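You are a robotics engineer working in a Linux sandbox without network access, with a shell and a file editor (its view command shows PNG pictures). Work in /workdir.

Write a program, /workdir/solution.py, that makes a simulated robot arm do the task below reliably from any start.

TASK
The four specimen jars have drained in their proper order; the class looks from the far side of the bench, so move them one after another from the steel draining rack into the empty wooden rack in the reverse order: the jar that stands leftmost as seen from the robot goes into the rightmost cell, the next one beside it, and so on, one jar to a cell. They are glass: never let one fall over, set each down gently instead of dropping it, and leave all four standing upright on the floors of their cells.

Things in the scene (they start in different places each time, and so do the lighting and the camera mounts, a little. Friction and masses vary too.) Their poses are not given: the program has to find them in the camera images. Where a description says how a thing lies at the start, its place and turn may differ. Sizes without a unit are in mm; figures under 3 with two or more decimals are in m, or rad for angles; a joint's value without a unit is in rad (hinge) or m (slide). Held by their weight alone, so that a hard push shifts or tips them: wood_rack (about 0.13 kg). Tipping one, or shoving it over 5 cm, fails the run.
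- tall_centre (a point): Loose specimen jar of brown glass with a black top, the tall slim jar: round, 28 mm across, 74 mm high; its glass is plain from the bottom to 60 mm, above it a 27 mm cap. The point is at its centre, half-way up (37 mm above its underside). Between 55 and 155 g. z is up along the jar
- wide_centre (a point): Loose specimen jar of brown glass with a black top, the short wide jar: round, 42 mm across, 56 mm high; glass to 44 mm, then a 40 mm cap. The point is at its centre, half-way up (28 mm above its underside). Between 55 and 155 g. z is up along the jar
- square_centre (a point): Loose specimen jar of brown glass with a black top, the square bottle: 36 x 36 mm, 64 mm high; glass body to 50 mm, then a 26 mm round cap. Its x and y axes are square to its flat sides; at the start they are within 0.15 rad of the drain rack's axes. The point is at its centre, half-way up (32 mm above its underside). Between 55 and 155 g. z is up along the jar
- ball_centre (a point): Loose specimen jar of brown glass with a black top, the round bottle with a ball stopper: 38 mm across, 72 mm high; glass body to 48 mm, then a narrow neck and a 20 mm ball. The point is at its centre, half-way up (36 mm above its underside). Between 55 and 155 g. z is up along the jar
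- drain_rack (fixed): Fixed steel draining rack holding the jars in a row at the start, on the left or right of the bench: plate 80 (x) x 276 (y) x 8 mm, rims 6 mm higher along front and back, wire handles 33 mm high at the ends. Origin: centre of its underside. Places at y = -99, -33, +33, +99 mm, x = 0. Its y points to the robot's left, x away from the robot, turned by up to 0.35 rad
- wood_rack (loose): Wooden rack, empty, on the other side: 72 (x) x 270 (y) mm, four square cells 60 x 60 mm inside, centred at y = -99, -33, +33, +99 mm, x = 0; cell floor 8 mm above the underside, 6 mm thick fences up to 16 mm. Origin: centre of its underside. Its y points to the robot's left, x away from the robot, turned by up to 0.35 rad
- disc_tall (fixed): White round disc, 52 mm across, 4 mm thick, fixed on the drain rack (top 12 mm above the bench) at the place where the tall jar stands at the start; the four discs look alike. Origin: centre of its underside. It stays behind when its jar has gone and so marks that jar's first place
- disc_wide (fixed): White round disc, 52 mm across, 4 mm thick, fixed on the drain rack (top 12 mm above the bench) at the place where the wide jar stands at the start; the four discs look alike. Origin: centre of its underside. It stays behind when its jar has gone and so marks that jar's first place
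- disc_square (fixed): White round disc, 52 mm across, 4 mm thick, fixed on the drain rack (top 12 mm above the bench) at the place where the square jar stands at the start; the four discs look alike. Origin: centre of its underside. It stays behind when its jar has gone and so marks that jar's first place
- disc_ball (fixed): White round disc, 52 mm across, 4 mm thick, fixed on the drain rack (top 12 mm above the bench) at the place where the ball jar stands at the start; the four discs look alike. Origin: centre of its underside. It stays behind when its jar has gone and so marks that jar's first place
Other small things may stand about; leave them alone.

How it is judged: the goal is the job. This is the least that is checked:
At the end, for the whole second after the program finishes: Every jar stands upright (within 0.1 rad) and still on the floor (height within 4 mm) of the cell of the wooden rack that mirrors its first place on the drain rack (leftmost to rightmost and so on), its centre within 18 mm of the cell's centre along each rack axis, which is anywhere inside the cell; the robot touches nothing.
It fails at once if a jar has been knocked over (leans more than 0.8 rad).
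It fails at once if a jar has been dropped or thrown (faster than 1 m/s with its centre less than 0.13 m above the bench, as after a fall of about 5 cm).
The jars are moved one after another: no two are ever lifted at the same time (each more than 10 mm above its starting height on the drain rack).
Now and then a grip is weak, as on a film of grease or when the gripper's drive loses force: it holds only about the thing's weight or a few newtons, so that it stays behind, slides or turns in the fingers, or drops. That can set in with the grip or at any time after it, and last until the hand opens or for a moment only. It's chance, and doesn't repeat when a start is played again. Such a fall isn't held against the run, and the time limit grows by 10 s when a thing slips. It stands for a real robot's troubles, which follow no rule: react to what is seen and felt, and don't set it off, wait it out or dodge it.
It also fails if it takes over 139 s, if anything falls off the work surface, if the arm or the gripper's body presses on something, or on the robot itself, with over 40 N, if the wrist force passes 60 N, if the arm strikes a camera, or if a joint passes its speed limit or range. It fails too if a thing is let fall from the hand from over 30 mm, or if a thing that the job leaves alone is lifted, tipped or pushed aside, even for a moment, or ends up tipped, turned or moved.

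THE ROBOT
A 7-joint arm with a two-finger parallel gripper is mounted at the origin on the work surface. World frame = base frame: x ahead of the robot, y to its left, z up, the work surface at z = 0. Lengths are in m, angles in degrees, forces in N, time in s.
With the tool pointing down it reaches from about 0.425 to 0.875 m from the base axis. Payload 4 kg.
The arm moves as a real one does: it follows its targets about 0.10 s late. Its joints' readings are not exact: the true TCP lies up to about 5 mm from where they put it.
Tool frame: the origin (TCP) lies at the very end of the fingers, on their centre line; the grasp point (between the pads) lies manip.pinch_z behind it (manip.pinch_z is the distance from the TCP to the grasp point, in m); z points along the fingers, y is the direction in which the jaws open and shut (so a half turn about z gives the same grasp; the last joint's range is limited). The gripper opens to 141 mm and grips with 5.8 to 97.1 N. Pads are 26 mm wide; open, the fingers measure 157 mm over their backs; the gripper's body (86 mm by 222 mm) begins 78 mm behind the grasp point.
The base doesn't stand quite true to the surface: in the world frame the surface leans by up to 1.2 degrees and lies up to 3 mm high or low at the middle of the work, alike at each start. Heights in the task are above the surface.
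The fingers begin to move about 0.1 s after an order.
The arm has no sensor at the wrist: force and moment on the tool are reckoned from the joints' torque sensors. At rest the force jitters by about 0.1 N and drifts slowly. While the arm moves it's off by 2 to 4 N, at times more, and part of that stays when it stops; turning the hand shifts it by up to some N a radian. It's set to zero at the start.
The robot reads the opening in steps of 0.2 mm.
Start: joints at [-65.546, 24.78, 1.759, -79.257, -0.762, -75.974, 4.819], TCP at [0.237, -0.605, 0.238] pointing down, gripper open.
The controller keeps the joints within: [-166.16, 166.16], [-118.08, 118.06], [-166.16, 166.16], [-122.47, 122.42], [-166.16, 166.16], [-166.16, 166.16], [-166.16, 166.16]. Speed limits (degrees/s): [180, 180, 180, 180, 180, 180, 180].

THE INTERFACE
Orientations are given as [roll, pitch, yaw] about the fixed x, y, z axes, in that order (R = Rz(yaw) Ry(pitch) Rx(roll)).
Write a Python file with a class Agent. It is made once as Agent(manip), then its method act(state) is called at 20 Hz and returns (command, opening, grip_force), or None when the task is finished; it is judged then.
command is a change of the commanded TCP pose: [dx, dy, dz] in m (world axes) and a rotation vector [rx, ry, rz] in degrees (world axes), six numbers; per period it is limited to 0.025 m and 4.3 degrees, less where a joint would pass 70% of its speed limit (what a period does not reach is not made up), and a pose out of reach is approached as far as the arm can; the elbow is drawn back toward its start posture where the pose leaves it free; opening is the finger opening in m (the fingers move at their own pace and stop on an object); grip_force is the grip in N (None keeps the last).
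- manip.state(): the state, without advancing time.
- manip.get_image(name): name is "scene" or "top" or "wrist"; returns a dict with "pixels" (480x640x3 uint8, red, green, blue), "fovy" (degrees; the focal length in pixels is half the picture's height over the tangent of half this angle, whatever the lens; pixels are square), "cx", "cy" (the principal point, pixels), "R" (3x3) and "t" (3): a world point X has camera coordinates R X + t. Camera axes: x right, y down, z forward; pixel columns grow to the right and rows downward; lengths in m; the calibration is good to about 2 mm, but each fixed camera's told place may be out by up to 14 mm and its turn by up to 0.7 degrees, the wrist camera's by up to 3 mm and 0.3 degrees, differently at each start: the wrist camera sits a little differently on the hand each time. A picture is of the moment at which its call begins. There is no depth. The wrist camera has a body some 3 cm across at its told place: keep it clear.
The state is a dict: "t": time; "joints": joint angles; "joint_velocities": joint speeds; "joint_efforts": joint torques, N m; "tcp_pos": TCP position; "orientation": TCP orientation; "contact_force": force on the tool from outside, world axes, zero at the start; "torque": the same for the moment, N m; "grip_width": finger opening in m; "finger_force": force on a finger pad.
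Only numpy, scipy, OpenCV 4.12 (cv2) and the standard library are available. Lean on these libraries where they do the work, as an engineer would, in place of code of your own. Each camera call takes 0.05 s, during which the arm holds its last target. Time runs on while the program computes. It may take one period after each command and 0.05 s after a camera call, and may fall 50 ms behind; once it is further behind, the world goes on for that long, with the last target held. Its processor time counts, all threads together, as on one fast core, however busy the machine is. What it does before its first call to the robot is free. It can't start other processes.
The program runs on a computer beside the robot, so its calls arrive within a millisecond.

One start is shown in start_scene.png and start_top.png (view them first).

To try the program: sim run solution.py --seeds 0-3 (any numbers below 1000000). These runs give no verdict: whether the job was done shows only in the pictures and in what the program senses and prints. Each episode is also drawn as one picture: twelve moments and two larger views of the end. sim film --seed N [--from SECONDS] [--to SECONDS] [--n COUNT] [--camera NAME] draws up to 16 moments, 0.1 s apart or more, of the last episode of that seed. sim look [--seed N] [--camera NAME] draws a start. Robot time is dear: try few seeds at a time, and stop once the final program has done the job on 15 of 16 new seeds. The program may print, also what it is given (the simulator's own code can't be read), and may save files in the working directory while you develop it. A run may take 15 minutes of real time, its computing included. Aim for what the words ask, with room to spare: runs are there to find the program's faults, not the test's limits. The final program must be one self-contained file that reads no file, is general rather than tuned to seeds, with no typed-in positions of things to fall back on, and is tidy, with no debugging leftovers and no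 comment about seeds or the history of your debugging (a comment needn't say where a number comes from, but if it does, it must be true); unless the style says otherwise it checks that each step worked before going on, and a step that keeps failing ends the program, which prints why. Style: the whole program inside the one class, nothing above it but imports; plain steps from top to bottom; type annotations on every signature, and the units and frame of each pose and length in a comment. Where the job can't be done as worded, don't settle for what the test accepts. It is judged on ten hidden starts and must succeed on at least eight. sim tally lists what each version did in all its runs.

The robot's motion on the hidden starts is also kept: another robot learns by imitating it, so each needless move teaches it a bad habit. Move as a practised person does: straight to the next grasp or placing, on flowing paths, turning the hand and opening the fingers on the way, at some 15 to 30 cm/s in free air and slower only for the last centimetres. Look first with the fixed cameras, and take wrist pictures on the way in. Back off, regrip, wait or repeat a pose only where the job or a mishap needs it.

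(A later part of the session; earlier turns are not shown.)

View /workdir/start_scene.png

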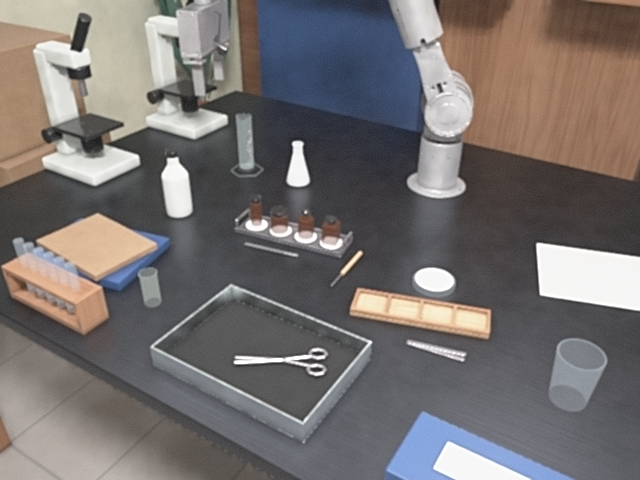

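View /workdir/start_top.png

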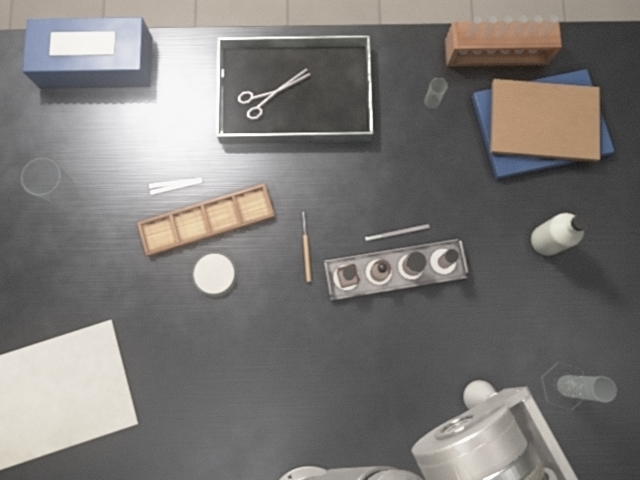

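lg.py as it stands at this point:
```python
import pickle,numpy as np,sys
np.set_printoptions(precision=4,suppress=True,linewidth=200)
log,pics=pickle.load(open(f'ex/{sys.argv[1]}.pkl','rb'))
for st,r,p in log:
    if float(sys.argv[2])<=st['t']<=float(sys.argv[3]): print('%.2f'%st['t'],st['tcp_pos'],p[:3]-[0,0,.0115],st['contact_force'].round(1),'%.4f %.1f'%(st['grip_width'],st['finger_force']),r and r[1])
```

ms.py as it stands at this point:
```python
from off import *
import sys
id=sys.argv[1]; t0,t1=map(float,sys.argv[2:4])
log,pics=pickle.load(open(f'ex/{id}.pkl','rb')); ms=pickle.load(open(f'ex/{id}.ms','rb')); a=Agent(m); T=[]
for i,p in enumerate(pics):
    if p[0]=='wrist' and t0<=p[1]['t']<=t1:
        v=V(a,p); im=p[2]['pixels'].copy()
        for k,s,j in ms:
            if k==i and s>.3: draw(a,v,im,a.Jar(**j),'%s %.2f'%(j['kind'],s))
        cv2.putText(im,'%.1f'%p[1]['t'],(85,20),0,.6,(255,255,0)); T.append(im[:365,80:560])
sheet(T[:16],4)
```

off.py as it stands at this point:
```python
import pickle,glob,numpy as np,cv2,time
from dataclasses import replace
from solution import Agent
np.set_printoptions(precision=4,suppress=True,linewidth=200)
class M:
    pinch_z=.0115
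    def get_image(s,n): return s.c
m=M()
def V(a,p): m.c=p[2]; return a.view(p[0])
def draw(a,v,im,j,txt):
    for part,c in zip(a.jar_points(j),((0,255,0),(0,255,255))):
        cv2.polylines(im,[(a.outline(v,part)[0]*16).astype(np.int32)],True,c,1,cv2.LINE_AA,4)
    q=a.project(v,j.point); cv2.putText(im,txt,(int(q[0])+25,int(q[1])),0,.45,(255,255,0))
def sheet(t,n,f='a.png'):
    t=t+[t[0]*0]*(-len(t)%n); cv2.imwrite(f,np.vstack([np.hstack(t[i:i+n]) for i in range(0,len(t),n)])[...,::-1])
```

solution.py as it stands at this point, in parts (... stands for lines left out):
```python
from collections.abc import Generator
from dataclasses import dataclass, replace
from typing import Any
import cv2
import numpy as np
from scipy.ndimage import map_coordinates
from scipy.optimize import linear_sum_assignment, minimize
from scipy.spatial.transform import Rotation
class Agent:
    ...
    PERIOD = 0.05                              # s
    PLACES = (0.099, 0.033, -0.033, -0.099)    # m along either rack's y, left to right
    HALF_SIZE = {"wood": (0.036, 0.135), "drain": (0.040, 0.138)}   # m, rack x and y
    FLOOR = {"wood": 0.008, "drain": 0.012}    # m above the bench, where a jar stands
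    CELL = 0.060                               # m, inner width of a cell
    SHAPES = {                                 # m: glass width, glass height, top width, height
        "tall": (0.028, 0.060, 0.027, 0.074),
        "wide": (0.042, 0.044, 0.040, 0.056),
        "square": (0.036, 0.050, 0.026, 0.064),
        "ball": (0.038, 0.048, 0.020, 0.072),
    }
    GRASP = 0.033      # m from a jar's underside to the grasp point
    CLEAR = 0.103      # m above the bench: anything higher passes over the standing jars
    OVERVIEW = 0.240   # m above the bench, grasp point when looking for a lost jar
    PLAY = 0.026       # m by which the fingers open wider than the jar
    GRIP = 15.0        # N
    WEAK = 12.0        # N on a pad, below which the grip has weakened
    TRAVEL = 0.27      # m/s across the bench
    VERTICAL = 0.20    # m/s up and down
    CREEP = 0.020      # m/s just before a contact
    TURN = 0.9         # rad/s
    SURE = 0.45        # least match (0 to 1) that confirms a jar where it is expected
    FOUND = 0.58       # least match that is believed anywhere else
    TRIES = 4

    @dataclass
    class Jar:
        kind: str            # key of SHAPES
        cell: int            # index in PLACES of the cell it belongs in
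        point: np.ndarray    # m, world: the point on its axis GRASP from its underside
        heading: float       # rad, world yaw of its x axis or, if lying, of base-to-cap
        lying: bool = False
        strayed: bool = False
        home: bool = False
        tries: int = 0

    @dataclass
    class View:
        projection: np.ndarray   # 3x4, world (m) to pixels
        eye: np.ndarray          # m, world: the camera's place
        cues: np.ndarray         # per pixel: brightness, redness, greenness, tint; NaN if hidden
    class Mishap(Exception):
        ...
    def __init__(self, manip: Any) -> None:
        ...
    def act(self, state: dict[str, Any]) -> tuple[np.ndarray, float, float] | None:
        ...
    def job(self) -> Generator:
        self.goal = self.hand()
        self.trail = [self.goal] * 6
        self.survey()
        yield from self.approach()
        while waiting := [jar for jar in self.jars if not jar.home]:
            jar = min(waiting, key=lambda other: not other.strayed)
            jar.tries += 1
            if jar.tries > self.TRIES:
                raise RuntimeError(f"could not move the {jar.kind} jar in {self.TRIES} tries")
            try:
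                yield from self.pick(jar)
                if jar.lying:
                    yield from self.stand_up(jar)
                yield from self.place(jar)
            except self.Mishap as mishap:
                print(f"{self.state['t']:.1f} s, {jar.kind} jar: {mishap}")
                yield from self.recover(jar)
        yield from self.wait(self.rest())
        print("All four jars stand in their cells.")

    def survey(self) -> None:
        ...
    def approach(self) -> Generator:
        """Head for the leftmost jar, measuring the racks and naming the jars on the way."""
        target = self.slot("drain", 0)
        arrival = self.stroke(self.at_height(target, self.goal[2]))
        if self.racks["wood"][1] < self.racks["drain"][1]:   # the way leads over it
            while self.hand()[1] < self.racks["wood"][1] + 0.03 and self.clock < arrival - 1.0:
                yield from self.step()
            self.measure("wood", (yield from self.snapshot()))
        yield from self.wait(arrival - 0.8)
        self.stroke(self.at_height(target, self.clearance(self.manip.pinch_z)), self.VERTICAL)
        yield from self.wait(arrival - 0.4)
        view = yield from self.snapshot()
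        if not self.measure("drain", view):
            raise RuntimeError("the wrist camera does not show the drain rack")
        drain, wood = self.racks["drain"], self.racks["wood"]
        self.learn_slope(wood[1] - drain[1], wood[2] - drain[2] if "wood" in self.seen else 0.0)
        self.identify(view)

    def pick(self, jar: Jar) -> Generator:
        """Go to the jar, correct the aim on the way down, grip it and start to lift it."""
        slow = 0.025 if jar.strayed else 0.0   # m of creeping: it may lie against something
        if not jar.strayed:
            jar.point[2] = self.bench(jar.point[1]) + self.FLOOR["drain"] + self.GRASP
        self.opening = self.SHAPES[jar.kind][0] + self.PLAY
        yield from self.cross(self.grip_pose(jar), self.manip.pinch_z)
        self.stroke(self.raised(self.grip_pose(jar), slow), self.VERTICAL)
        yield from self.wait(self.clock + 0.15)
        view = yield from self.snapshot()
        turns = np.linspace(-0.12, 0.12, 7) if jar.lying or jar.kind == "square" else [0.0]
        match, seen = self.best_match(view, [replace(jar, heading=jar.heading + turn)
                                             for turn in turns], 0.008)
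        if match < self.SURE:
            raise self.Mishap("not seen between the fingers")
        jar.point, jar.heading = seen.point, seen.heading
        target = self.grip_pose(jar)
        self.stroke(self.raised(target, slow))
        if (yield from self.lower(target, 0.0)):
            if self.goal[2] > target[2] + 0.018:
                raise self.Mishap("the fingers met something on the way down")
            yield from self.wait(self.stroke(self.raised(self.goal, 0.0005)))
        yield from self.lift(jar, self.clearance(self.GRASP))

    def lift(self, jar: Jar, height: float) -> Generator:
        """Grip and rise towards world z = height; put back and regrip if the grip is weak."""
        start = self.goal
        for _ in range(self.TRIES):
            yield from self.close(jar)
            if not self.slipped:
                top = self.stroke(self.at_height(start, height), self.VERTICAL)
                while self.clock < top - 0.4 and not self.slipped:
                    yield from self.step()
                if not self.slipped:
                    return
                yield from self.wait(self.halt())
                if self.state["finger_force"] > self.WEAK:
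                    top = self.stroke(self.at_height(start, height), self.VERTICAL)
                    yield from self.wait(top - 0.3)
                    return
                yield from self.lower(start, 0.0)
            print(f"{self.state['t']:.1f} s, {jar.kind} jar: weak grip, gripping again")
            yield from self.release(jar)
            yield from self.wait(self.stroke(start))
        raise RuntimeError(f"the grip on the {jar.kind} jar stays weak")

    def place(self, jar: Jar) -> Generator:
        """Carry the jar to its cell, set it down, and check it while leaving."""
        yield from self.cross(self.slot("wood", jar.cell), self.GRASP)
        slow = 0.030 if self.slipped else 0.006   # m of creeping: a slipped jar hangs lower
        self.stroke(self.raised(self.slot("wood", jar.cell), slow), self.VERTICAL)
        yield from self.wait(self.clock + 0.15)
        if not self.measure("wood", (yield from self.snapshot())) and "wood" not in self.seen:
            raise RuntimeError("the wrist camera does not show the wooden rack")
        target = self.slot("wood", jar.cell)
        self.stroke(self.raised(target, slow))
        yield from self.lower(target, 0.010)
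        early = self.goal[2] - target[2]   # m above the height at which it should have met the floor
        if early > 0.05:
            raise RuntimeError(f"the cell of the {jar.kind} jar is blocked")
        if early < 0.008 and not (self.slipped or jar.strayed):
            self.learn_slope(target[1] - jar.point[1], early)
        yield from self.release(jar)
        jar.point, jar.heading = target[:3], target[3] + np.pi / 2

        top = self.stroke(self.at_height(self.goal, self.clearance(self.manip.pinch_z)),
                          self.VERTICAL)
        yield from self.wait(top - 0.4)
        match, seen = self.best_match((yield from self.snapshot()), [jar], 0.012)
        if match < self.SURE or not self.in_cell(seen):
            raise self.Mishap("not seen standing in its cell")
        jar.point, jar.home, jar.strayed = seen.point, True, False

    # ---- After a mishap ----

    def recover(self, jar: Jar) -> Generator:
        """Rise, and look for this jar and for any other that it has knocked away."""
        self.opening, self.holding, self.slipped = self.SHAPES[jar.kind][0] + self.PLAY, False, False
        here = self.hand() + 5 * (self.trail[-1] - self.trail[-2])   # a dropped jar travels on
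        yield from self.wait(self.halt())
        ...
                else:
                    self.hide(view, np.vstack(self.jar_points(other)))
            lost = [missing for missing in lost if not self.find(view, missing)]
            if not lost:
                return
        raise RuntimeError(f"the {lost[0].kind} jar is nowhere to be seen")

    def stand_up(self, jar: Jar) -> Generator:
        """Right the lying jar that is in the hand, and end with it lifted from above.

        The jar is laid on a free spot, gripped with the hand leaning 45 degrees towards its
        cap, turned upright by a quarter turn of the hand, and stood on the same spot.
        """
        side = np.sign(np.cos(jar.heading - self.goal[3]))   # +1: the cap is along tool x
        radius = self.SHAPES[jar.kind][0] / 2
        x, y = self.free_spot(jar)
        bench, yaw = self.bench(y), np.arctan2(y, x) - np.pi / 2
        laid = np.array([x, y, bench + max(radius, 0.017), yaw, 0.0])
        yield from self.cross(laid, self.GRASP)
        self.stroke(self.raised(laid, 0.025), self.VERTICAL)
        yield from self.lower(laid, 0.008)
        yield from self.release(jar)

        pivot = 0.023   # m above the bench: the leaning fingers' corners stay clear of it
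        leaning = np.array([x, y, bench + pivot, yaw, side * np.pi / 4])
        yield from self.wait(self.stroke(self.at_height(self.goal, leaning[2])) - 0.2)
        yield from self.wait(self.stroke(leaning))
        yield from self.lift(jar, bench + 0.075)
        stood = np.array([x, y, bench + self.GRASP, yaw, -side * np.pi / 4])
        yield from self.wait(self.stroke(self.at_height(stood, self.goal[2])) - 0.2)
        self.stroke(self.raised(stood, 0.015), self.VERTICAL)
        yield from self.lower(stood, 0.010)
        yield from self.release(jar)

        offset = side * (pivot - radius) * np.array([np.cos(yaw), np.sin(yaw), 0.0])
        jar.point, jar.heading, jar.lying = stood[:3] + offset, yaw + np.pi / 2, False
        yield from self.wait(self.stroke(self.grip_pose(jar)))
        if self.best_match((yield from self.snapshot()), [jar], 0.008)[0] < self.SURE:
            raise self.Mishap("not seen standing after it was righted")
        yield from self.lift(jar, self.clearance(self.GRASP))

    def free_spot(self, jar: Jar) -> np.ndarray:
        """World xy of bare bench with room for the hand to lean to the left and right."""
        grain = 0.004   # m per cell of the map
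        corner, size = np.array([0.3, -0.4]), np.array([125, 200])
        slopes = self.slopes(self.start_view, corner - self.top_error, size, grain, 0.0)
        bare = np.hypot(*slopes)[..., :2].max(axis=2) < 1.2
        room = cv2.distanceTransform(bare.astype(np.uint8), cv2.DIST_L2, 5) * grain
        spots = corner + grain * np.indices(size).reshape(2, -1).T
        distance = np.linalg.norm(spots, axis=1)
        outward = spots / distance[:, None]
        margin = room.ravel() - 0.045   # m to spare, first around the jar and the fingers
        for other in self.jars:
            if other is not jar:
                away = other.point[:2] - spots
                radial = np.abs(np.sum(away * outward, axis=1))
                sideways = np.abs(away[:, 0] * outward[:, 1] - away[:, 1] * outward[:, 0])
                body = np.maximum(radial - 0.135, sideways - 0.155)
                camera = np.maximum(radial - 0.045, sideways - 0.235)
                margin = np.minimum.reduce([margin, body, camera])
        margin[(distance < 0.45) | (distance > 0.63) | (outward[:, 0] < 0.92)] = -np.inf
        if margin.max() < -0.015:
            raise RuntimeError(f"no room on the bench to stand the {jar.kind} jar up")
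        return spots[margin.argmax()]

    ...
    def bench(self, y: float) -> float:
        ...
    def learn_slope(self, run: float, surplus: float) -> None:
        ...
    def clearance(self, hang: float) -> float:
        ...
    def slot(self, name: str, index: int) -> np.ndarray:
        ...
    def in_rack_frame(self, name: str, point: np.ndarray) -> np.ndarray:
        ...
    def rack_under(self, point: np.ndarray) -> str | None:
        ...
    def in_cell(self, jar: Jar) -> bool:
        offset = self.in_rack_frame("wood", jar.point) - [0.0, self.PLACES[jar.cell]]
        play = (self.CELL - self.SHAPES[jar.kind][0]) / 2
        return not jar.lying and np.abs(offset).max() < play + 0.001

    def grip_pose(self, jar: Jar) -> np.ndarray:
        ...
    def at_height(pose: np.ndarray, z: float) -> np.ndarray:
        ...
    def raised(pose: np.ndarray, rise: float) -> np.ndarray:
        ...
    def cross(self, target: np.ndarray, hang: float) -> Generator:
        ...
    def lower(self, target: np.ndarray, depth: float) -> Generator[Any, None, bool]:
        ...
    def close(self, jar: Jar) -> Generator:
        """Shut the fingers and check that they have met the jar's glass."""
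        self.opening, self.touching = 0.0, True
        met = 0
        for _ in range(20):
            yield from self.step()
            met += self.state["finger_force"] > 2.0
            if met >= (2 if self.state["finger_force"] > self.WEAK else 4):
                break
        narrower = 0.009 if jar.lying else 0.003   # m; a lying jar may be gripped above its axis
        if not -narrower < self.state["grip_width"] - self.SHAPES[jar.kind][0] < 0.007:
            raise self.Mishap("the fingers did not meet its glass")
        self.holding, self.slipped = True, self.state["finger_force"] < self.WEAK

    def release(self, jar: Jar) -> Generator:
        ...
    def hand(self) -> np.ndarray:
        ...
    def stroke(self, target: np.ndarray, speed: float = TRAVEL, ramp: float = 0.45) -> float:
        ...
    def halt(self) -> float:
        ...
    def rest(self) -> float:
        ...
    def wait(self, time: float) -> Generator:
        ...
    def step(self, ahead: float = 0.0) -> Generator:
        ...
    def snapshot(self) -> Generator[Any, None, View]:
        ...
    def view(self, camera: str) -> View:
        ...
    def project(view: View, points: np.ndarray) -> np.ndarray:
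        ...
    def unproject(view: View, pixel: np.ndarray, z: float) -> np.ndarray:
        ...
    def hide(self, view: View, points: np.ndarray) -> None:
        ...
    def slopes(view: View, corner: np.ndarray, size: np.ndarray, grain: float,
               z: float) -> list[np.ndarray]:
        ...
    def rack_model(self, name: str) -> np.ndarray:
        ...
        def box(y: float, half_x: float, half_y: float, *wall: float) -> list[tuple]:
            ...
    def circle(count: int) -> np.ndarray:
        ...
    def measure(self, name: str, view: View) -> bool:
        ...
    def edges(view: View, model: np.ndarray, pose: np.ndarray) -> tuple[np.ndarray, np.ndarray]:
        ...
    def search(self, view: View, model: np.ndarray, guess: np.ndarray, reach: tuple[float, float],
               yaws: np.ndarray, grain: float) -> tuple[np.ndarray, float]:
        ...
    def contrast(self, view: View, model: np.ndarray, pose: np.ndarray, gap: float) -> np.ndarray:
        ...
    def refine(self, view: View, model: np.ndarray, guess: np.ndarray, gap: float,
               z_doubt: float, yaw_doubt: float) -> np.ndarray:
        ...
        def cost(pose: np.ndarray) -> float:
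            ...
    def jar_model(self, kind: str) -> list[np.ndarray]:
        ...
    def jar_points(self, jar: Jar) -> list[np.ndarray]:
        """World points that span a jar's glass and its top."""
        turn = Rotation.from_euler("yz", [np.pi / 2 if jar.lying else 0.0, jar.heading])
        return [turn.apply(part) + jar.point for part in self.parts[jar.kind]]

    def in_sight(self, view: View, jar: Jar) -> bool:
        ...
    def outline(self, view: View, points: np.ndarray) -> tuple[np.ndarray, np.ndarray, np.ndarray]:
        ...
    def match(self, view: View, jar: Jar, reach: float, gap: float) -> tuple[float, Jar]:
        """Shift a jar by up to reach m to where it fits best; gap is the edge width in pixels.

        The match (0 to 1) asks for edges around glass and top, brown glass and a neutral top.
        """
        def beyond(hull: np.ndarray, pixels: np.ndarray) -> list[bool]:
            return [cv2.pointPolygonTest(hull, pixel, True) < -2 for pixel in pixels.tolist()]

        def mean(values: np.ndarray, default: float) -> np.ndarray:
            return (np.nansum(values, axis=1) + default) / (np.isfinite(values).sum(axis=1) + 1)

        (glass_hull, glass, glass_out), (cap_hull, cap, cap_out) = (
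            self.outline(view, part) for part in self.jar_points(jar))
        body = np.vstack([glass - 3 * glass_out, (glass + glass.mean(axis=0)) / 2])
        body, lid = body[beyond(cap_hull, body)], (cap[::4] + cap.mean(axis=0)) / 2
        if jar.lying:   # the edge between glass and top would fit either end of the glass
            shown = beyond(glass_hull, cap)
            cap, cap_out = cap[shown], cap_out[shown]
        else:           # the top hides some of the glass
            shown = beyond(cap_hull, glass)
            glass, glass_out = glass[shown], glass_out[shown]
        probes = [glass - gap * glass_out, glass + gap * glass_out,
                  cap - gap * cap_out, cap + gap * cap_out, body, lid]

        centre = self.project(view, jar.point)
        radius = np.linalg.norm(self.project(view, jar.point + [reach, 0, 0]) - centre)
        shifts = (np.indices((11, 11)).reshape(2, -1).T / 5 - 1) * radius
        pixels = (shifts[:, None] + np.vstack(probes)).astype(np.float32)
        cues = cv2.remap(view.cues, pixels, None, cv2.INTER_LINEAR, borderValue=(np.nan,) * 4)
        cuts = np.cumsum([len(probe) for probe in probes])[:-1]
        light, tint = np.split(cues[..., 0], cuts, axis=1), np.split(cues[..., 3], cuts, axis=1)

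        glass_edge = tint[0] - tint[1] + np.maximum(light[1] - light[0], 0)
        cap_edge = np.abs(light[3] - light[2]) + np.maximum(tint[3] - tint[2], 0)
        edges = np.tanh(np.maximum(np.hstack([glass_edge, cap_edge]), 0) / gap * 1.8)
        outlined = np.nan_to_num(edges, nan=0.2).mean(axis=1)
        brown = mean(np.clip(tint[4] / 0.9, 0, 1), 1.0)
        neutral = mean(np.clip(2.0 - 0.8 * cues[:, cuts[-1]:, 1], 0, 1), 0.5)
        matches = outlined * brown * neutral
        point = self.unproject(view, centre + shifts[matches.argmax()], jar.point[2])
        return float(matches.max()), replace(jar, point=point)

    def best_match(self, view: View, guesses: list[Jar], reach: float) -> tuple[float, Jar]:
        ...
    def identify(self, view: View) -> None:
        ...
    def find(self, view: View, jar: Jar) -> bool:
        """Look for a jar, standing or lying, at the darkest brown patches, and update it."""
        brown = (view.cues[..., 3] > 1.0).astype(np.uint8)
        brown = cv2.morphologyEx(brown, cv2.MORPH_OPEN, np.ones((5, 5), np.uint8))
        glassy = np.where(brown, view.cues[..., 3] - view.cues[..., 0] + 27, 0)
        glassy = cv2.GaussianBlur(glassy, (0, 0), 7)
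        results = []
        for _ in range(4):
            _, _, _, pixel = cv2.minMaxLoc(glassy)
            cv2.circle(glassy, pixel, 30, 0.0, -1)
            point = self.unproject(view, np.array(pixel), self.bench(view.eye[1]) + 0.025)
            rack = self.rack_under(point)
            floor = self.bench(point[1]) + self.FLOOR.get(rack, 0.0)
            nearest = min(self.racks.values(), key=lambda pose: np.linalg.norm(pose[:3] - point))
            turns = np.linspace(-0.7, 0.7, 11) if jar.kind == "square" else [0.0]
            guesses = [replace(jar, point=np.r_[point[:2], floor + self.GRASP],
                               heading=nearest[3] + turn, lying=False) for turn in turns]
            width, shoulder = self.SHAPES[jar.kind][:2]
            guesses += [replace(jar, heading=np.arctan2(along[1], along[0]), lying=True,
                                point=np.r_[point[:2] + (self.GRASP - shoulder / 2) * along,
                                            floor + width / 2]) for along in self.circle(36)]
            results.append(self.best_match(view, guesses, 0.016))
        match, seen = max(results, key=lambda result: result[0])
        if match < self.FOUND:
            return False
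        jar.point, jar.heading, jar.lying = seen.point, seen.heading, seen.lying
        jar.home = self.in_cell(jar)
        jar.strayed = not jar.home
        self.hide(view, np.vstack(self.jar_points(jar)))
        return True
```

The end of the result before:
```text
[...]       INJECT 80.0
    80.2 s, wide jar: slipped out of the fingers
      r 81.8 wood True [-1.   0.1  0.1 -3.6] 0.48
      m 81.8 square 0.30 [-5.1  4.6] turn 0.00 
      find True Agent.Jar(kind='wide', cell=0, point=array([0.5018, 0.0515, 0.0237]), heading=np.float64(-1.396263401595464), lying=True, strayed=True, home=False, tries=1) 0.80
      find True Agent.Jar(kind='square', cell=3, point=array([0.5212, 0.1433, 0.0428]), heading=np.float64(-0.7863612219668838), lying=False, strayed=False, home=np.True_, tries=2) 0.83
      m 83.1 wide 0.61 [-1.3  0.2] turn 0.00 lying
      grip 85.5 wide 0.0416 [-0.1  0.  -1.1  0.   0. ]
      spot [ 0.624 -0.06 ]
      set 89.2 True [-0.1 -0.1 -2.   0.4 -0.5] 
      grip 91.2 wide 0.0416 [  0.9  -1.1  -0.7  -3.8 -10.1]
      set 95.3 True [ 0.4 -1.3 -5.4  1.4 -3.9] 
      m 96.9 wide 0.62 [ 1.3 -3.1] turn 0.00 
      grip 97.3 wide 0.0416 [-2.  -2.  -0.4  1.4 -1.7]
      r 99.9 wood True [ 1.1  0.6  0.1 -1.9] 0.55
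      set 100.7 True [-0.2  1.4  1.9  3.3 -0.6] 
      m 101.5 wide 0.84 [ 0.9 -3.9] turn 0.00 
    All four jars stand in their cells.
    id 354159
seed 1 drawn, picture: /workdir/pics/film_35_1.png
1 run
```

```bash
cd /workdir; python3 lg.py 570252 11.4 12.1; python3 ms.py 354159 6 100; python3 -c "
import pickle,numpy as np
log,_=pickle.load(open('ex/354159.pkl','rb')); J=np.array([s['joints'] for s,_,_ in log]); print(J.min(0).round(),J.max(0).round())"; sim film --seed 1 --from 37.5 --to 45 --n 16 --camera scene
```

View /workdir/a.png

View /workdir/pics/film_35_1.png

```text
11.40 [ 0.5331 -0.1073  0.0212] [ 0.5335 -0.107   0.018 ] [-0.2  2.6  0.7] 0.0540 0.0 0.054
11.45 [ 0.5332 -0.107   0.0202] [ 0.5335 -0.107   0.017 ] [0.2 3.  0.7] 0.0540 0.0 0.054
11.50 [ 0.5331 -0.1069  0.0199] [ 0.5335 -0.107   0.0209] [ 1.1  2.3 10.5] 0.0540 5.1 0.054
11.55 [ 0.5331 -0.1069  0.0198] [ 0.5335 -0.107   0.0209] [ 1.6  1.9 13.1] 0.0540 6.3 0.054
11.60 [ 0.5331 -0.1069  0.0198] [ 0.5335 -0.107   0.0212] [ 1.5  2.  13.5] 0.0540 6.6 0.054
11.65 [ 0.5331 -0.1069  0.0198] [ 0.5335 -0.107   0.0214] [ 1.6  1.9 12.8] 0.0540 6.2 0.054
11.70 [ 0.5331 -0.1069  0.0198] [ 0.5335 -0.107   0.0214] [ 1.4  2.2 12.4] 0.0540 6.0 0.054
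11.75 [ 0.5331 -0.1069  0.0198] [ 0.5335 -0.107   0.0214] [ 1.5  1.9 12.6] 0.0540 6.0 0.0
11.80 [ 0.5331 -0.1069  0.0198] [ 0.5335 -0.107   0.0214] [ 1.6  2.1 12.8] 0.0540 6.1 0.0
11.85 [ 0.5331 -0.1069  0.0198] [ 0.5335 -0.107   0.0214] [ 1.6  2.1 13. ] 0.0540 6.2 0.0
11.90 [ 0.5317 -0.1067  0.0197] [ 0.5335 -0.107   0.0214] [-0.5  1.7 14. ] 0.0509 6.6 0.0
11.95 [ 0.5309 -0.1066  0.0197] [ 0.5335 -0.107   0.0214] [-1.6  2.1 12.6] 0.0453 6.2 0.054
12.00 [ 0.5314 -0.1065  0.0198] [ 0.5335 -0.107   0.0214] [1.5 1.9 9.6] 0.0387 7.9 0.054
12.05 [ 0.5323 -0.1067  0.0198] [ 0.5335 -0.107   0.0214] [ 1.6  0.9 12.2] 0.0318 10.4 0.054
12.10 [ 0.5335 -0.1068  0.0199] [ 0.5335 -0.107   0.0215] [4.3 1.2 9.7] 0.0350 4.8 0.054
[ -66.    4.  -23. -117.  -33.  -76.    5.] [ 38.  52.  19. -80.  35. -41. 134.]
picture: /workdir/pics/part_2_1.png
```

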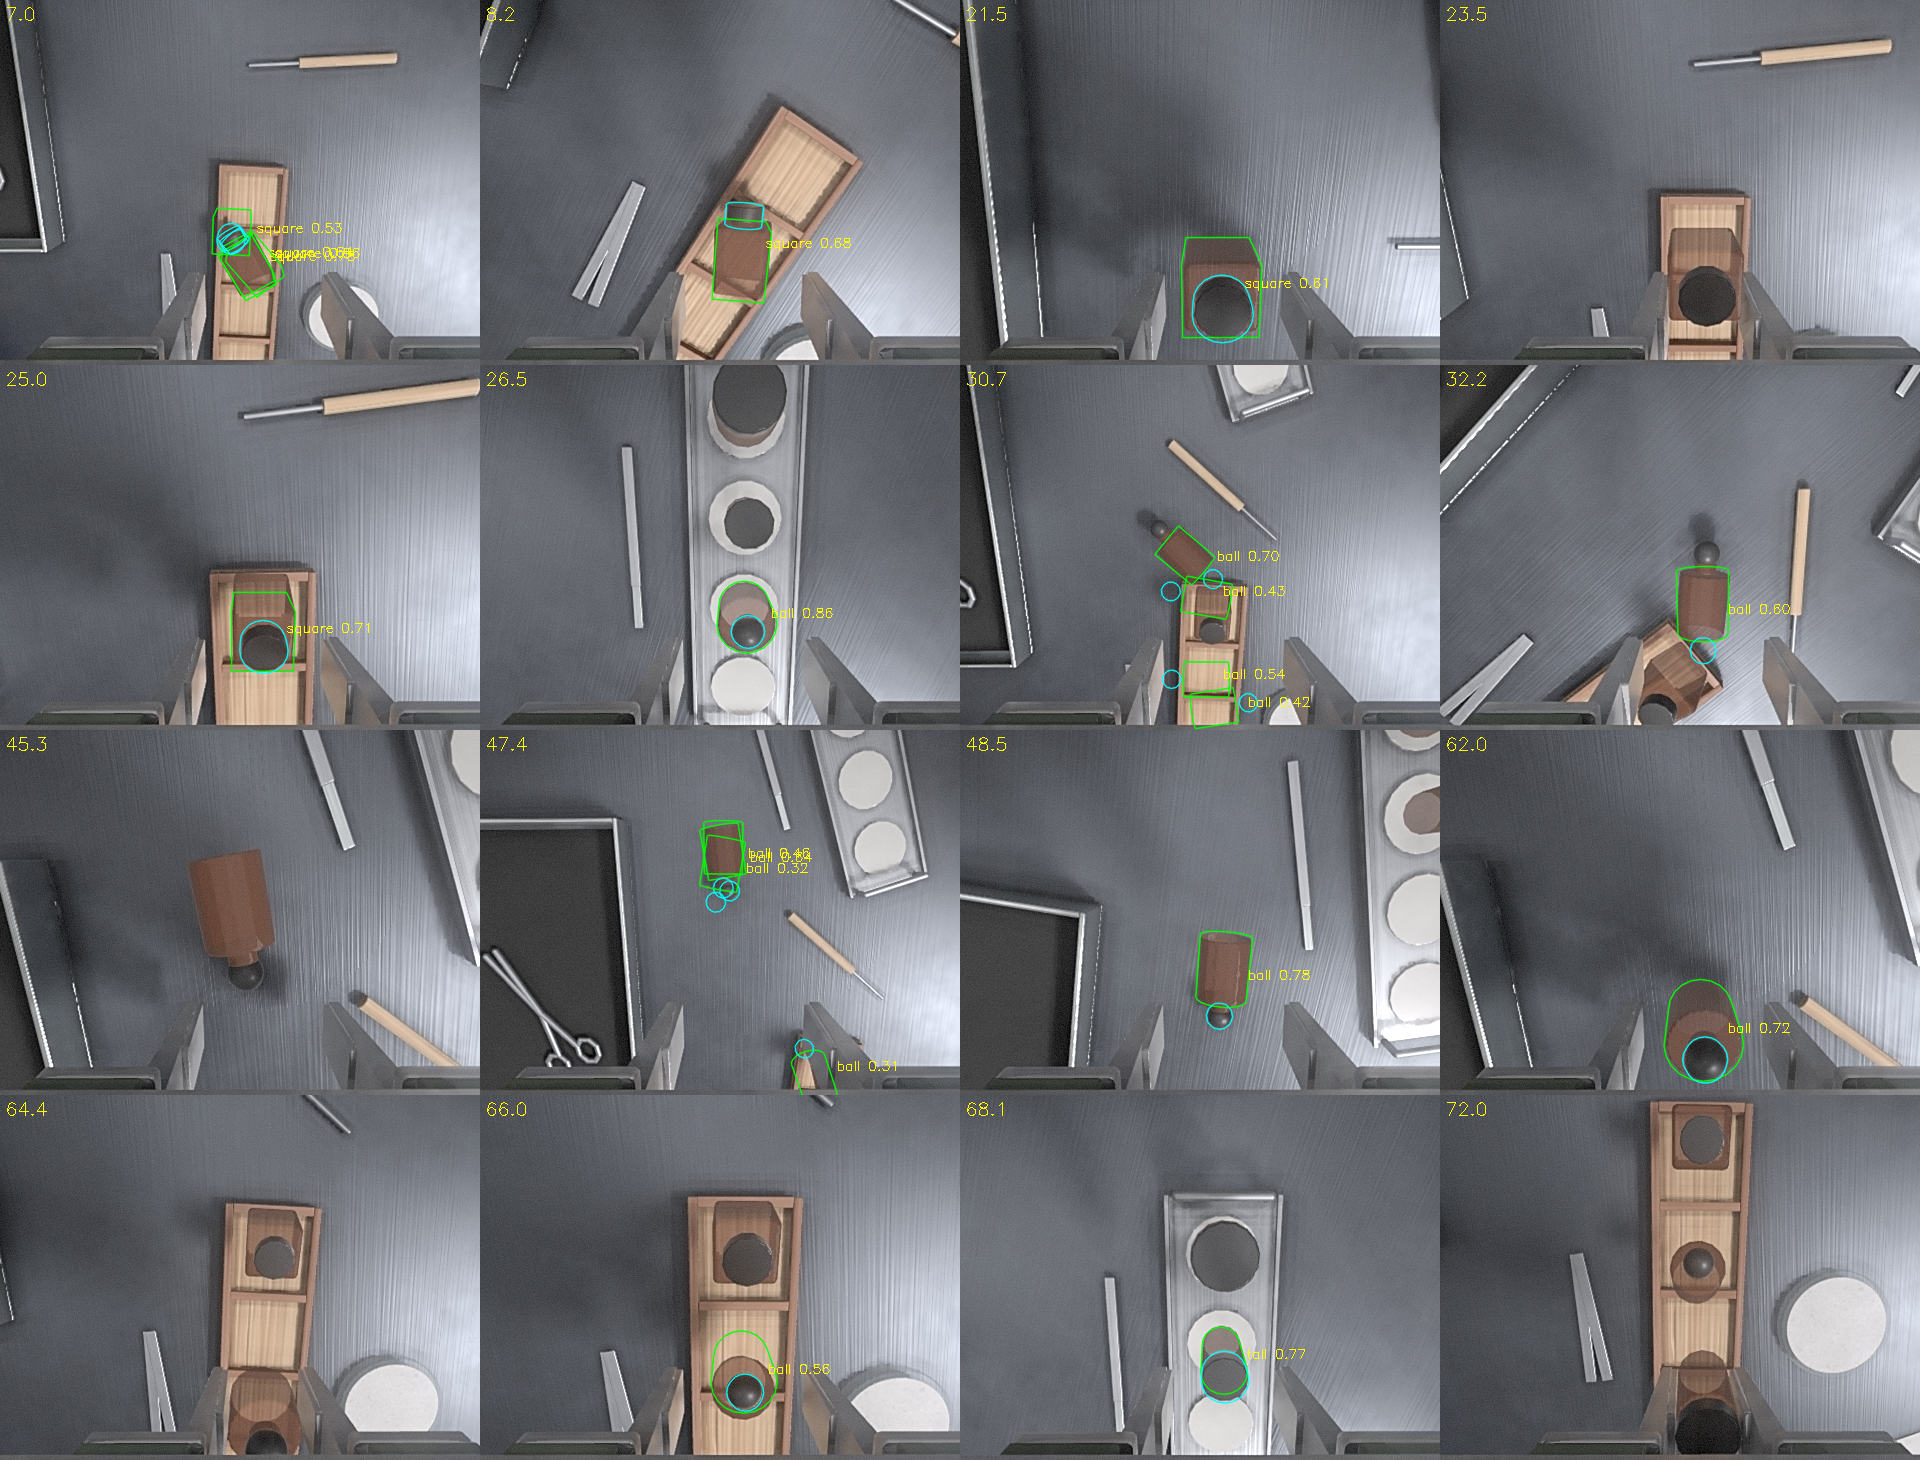

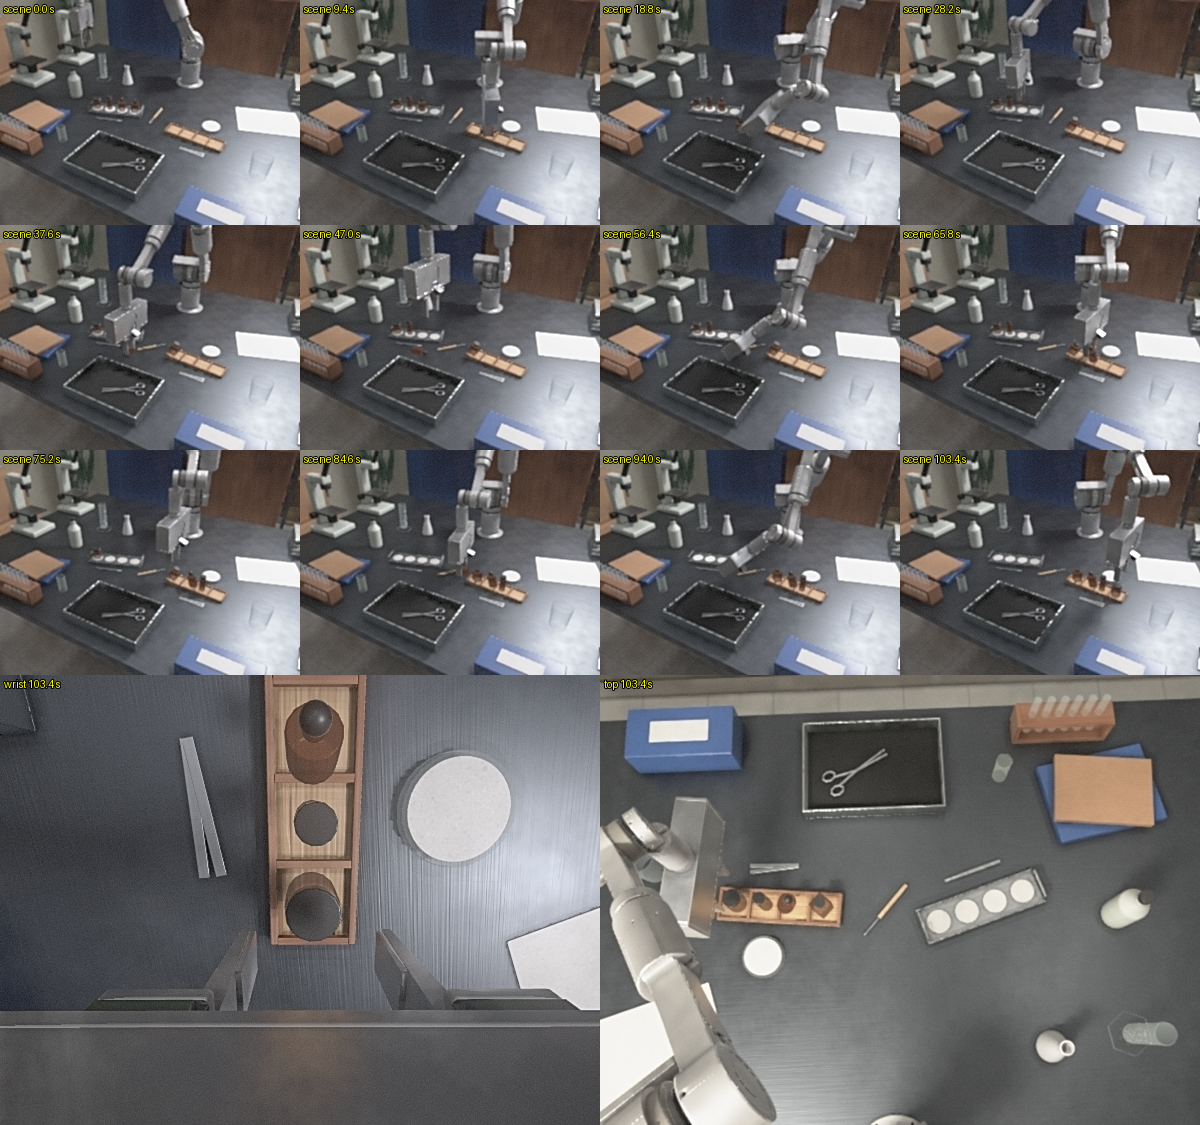

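```bash
cd /workdir; cp ex/354159.pkl ex/354159.ms old/; python3 - <<'E'
s=open('solution.py').read()
def rep(a,b,n=1):
    global s
    assert s.count(a)>=1,a
    s=s.replace(a,b)
def between(a,b,new):
    global s
    i=s.index(a); j=s.index(b,i); s=s[:i]+new+s[j:]
rep('''        lying: bool = False
        strayed: bool = False
''','''        lying: bool = False
        tipped: float | None = None   # rad, world yaw it leans towards if it stands on a fence
        strayed: bool = False         # it is neither on its disc nor in its cell
''')
rep('''                    yield from self.stand_up(jar)
                yield from self.place(jar)
''','''                    yield from self.stand_up(jar)
                    yield from self.pick(jar)
                yield from self.place(jar)
''')
rep('''wood[2] - drain[2] if "wood" in self.seen else 0.0)''','wood[2] - drain[2])')
between('''        view = yield from self.snapshot()
        turns =''','''        target = self.grip_pose(jar)
''','''        yield from self.aim(jar, self.turns(jar), 0.008)
''')
rep("self.raised(self.goal, 0.0005)))","self.raised(self.goal, 0.0025)))")
rep('''    def lift(self''','''    def aim(self, jar: Jar, guesses: list[Jar], reach: float) -> Generator:
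        """Update a jar from a wrist picture: the best of some guesses, shifted by up to reach m."""
        match, seen = self.best_match((yield from self.snapshot()), guesses, reach)
        if match < self.SURE:
            raise self.Mishap("not seen where it should be")
        self.adopt(jar, seen)

    def lift(self''')
rep('''        jar.point, jar.heading = target[:3], target[3] + np.pi / 2
''','''        jar.point, jar.heading, jar.tipped = target[:3], target[3] + np.pi / 2, None
''')
between('''        match, seen = self.best_match((yield from self.snapshot()), [jar], 0.012)''','''    # ---- After a mishap''','''        yield from self.aim(jar, [jar] + self.tips(jar), 0.012)
        if not self.in_cell(jar):
            raise self.Mishap("not standing on the floor of its cell")
        jar.home, jar.strayed = True, False

''')
between('''    def stand_up''','''    def free_spot''','''    def stand_up(self, jar: Jar) -> Generator:
        """Right the lying jar that is in the hand, and leave it standing on the bench.

        The jar is laid on a free spot, gripped with the hand leaning 45 degrees towards its
        top, turned upright by a quarter turn of the hand, and stood on the same spot.
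        """
        radius = self.SHAPES[jar.kind][0] / 2
        x, y = self.free_spot(jar)
        bench, yaw = self.bench(y), np.arctan2(y, x) - np.pi / 2
        laid = np.array([x, y, bench + max(radius, 0.017), yaw, 0.0])
        jar.point, jar.heading = np.array([x, y, bench + radius]), jar.heading - self.goal[3] + yaw
        yield from self.cross(laid, self.GRASP)
        self.stroke(self.raised(laid, 0.025), self.VERTICAL)
        yield from self.lower(laid, 0.008)
        yield from self.release(jar)
        yield from self.wait(self.stroke(self.raised(laid, 0.06), self.VERTICAL))
        yield from self.aim(jar, self.turns(jar) + self.turns(self.reversed(jar)), 0.016)

        pivot = 0.023   # m above the bench: the leaning fingers' corners stay clear of it
        side = np.sign(np.cos(jar.heading - yaw))   # +1 if its top points along the tool's x
        yaw += np.arctan(np.tan(jar.heading - yaw))
        leaning = np.array([*jar.point[:2], bench + pivot, yaw, side * np.pi / 4])
        yield from self.wait(self.stroke(self.at_height(leaning, self.goal[2])) - 0.4)
        self.stroke(self.raised(leaning, 0.008), self.VERTICAL)
        yield from self.lower(leaning, 0.0)
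        yield from self.lift(jar, bench + 0.075)

        stood = np.array([*jar.point[:2], bench + self.GRASP, yaw, -side * np.pi / 4])
        yield from self.wait(self.stroke(self.at_height(stood, self.goal[2])) - 0.2)
        self.stroke(self.raised(stood, 0.012), self.VERTICAL)
        yield from self.lower(stood, 0.012)
        yield from self.release(jar)
        offset = (pivot - radius) * np.array([np.cos(jar.heading), np.sin(jar.heading), 0.0])
        jar.point, jar.heading, jar.lying = stood[:3] + offset, yaw + np.pi / 2, False

''')
rep("return not jar.lying and np.abs","return not jar.lying and jar.tipped is None and np.abs")
between('''        met = 0
''','''        narrower =''','''        met = 0   # periods for which the fingers have stood pressing on something
        for _ in range(20):
            width = self.state["grip_width"]
            yield from self.step()
            met += self.state["finger_force"] > 2.0 and width - self.state["grip_width"] < 0.0005 and _ > 2
            if met >= (1 if self.state["finger_force"] > self.WEAK else 3):
                break
'''.replace("for _ in","for period in").replace('''            met += self.state["finger_force"] > 2.0 and width - self.state["grip_width"] < 0.0005 and _ > 2
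''','''            stopped = period > 3 and width - self.state["grip_width"] < 0.0005
            met += stopped and self.state["finger_force"] > 2.0
'''))
rep('''        return [turn.apply(part) + jar.point for part in self.parts[jar.kind]]
''','''        if jar.tipped is not None:
            turn = Rotation.from_euler("zyz", [-jar.tipped, 0.22, jar.tipped]) * turn
        return [turn.apply(part) + jar.point for part in self.parts[jar.kind]]

    @staticmethod
    def turns(jar: Jar) -> list[Jar]:
        """Guesses at a jar turned a little either way, if that would show."""
        angles = np.linspace(-0.15, 0.15, 7) if jar.lying or jar.kind == "square" else [0.0]
        return [replace(jar, heading=jar.heading + angle) for angle in angles]

    def tips(self, jar: Jar) -> list[Jar]:
        """Guesses at a standing jar with one edge on each of a cell's fences."""
        return [replace(jar, tipped=self.racks["wood"][3] + k * np.pi / 2) for k in range(4)]

    def reversed(self, jar: Jar) -> Jar:
        """A guess at a lying jar with its glass where it is but its top at the other end."""
        along = np.array([np.cos(jar.heading), np.sin(jar.heading), 0.0])
        shift = 2 * self.GRASP - self.SHAPES[jar.kind][1]
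        return replace(jar, point=jar.point - shift * along, heading=jar.heading + np.pi)

    @staticmethod
    def adopt(jar: Jar, seen: Jar) -> None:
        jar.point, jar.heading, jar.lying, jar.tipped = seen.point, seen.heading, seen.lying, seen.tipped
''')
rep("        matches = outlined * brown * neutral\n","        matches = outlined * brown * neutral * (1.0 if jar.tipped is None else 0.92)\n")
between('''            guesses = [replace(jar, point=np.r_[point[:2], floor + self.GRASP]''','''            results.append''','''            upright = replace(jar, point=np.r_[point[:2], floor + self.GRASP], heading=nearest[3],
                              lying=False, tipped=None)
            guesses = [replace(upright, heading=nearest[3] + turn) for turn in turns]
            guesses += self.tips(upright) if rack == "wood" else []
            width, shoulder = self.SHAPES[jar.kind][:2]
            guesses += [replace(upright, heading=np.arctan2(along[1], along[0]), lying=True,
                                point=np.r_[point[:2] + (self.GRASP - shoulder / 2) * along,
                                            floor + width / 2]) for along in self.circle(36)]
''')
rep("        jar.point, jar.heading, jar.lying = seen.point, seen.heading, seen.lying\n        jar.home","        self.adopt(jar, seen)\n        jar.home")
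open('solution.py','w').write(s)
E
cat > t5.py <<'E'
from off import *
for f in ('old/354159','ex/482676','ex/332947'):
    log,pics=pickle.load(open(f+'.pkl','rb')); ms=pickle.load(open(f+'.ms','rb')); a=Agent(m)
    for k,s,j in ms:
        a.racks=pics[k][3]; j=a.Jar(**j)
        if not j.lying and s>.5 and pics[k][1]['tcp_pos'][2]<.1 and a.rack_under(j.point)=='wood':
            v=V(a,pics[k]); j.point=a.slot('wood',j.cell)[:3]
            print(f,round(pics[k][1]['t'],1),j.kind,[round(a.best_match(v,[g],.012)[0],2) for g in [j]+a.tips(j)])
E
python3 t5.py; sed -i "s/'lying'\*j.lying)/'lying'*j.lying,'TIPPED'*(j.tipped is not None))/" wrap.txt
```

```text
old/354159 25.0 square [0.71, 0.49, 0.71, 0.54, 0.61]
old/354159 66.0 ball [0.56, 0.58, 0.51, 0.55, 0.72]
old/354159 74.3 tall [0.7, 0.45, 0.47, 0.46, 0.63]
old/354159 101.5 wide [0.77, 0.54, 0.54, 0.53, 0.61]
ex/482676 11.8 wide [0.87, 0.69, 0.64, 0.61, 0.68]
ex/482676 22.1 square [0.79, 0.65, 0.64, 0.53, 0.62]
ex/482676 30.3 tall [0.86, 0.61, 0.67, 0.57, 0.69]
ex/482676 37.7 ball [0.89, 0.6, 0.67, 0.56, 0.61]
ex/332947 7.5 ball [0.92, 0.55, 0.67, 0.56, 0.61]
ex/332947 13.5 square [0.83, 0.6, 0.69, 0.6, 0.7]
ex/332947 20.3 wide [0.78, 0.57, 0.62, 0.6, 0.66]
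ex/332947 28.1 tall [0.73, 0.41, 0.47, 0.4, 0.58]
```

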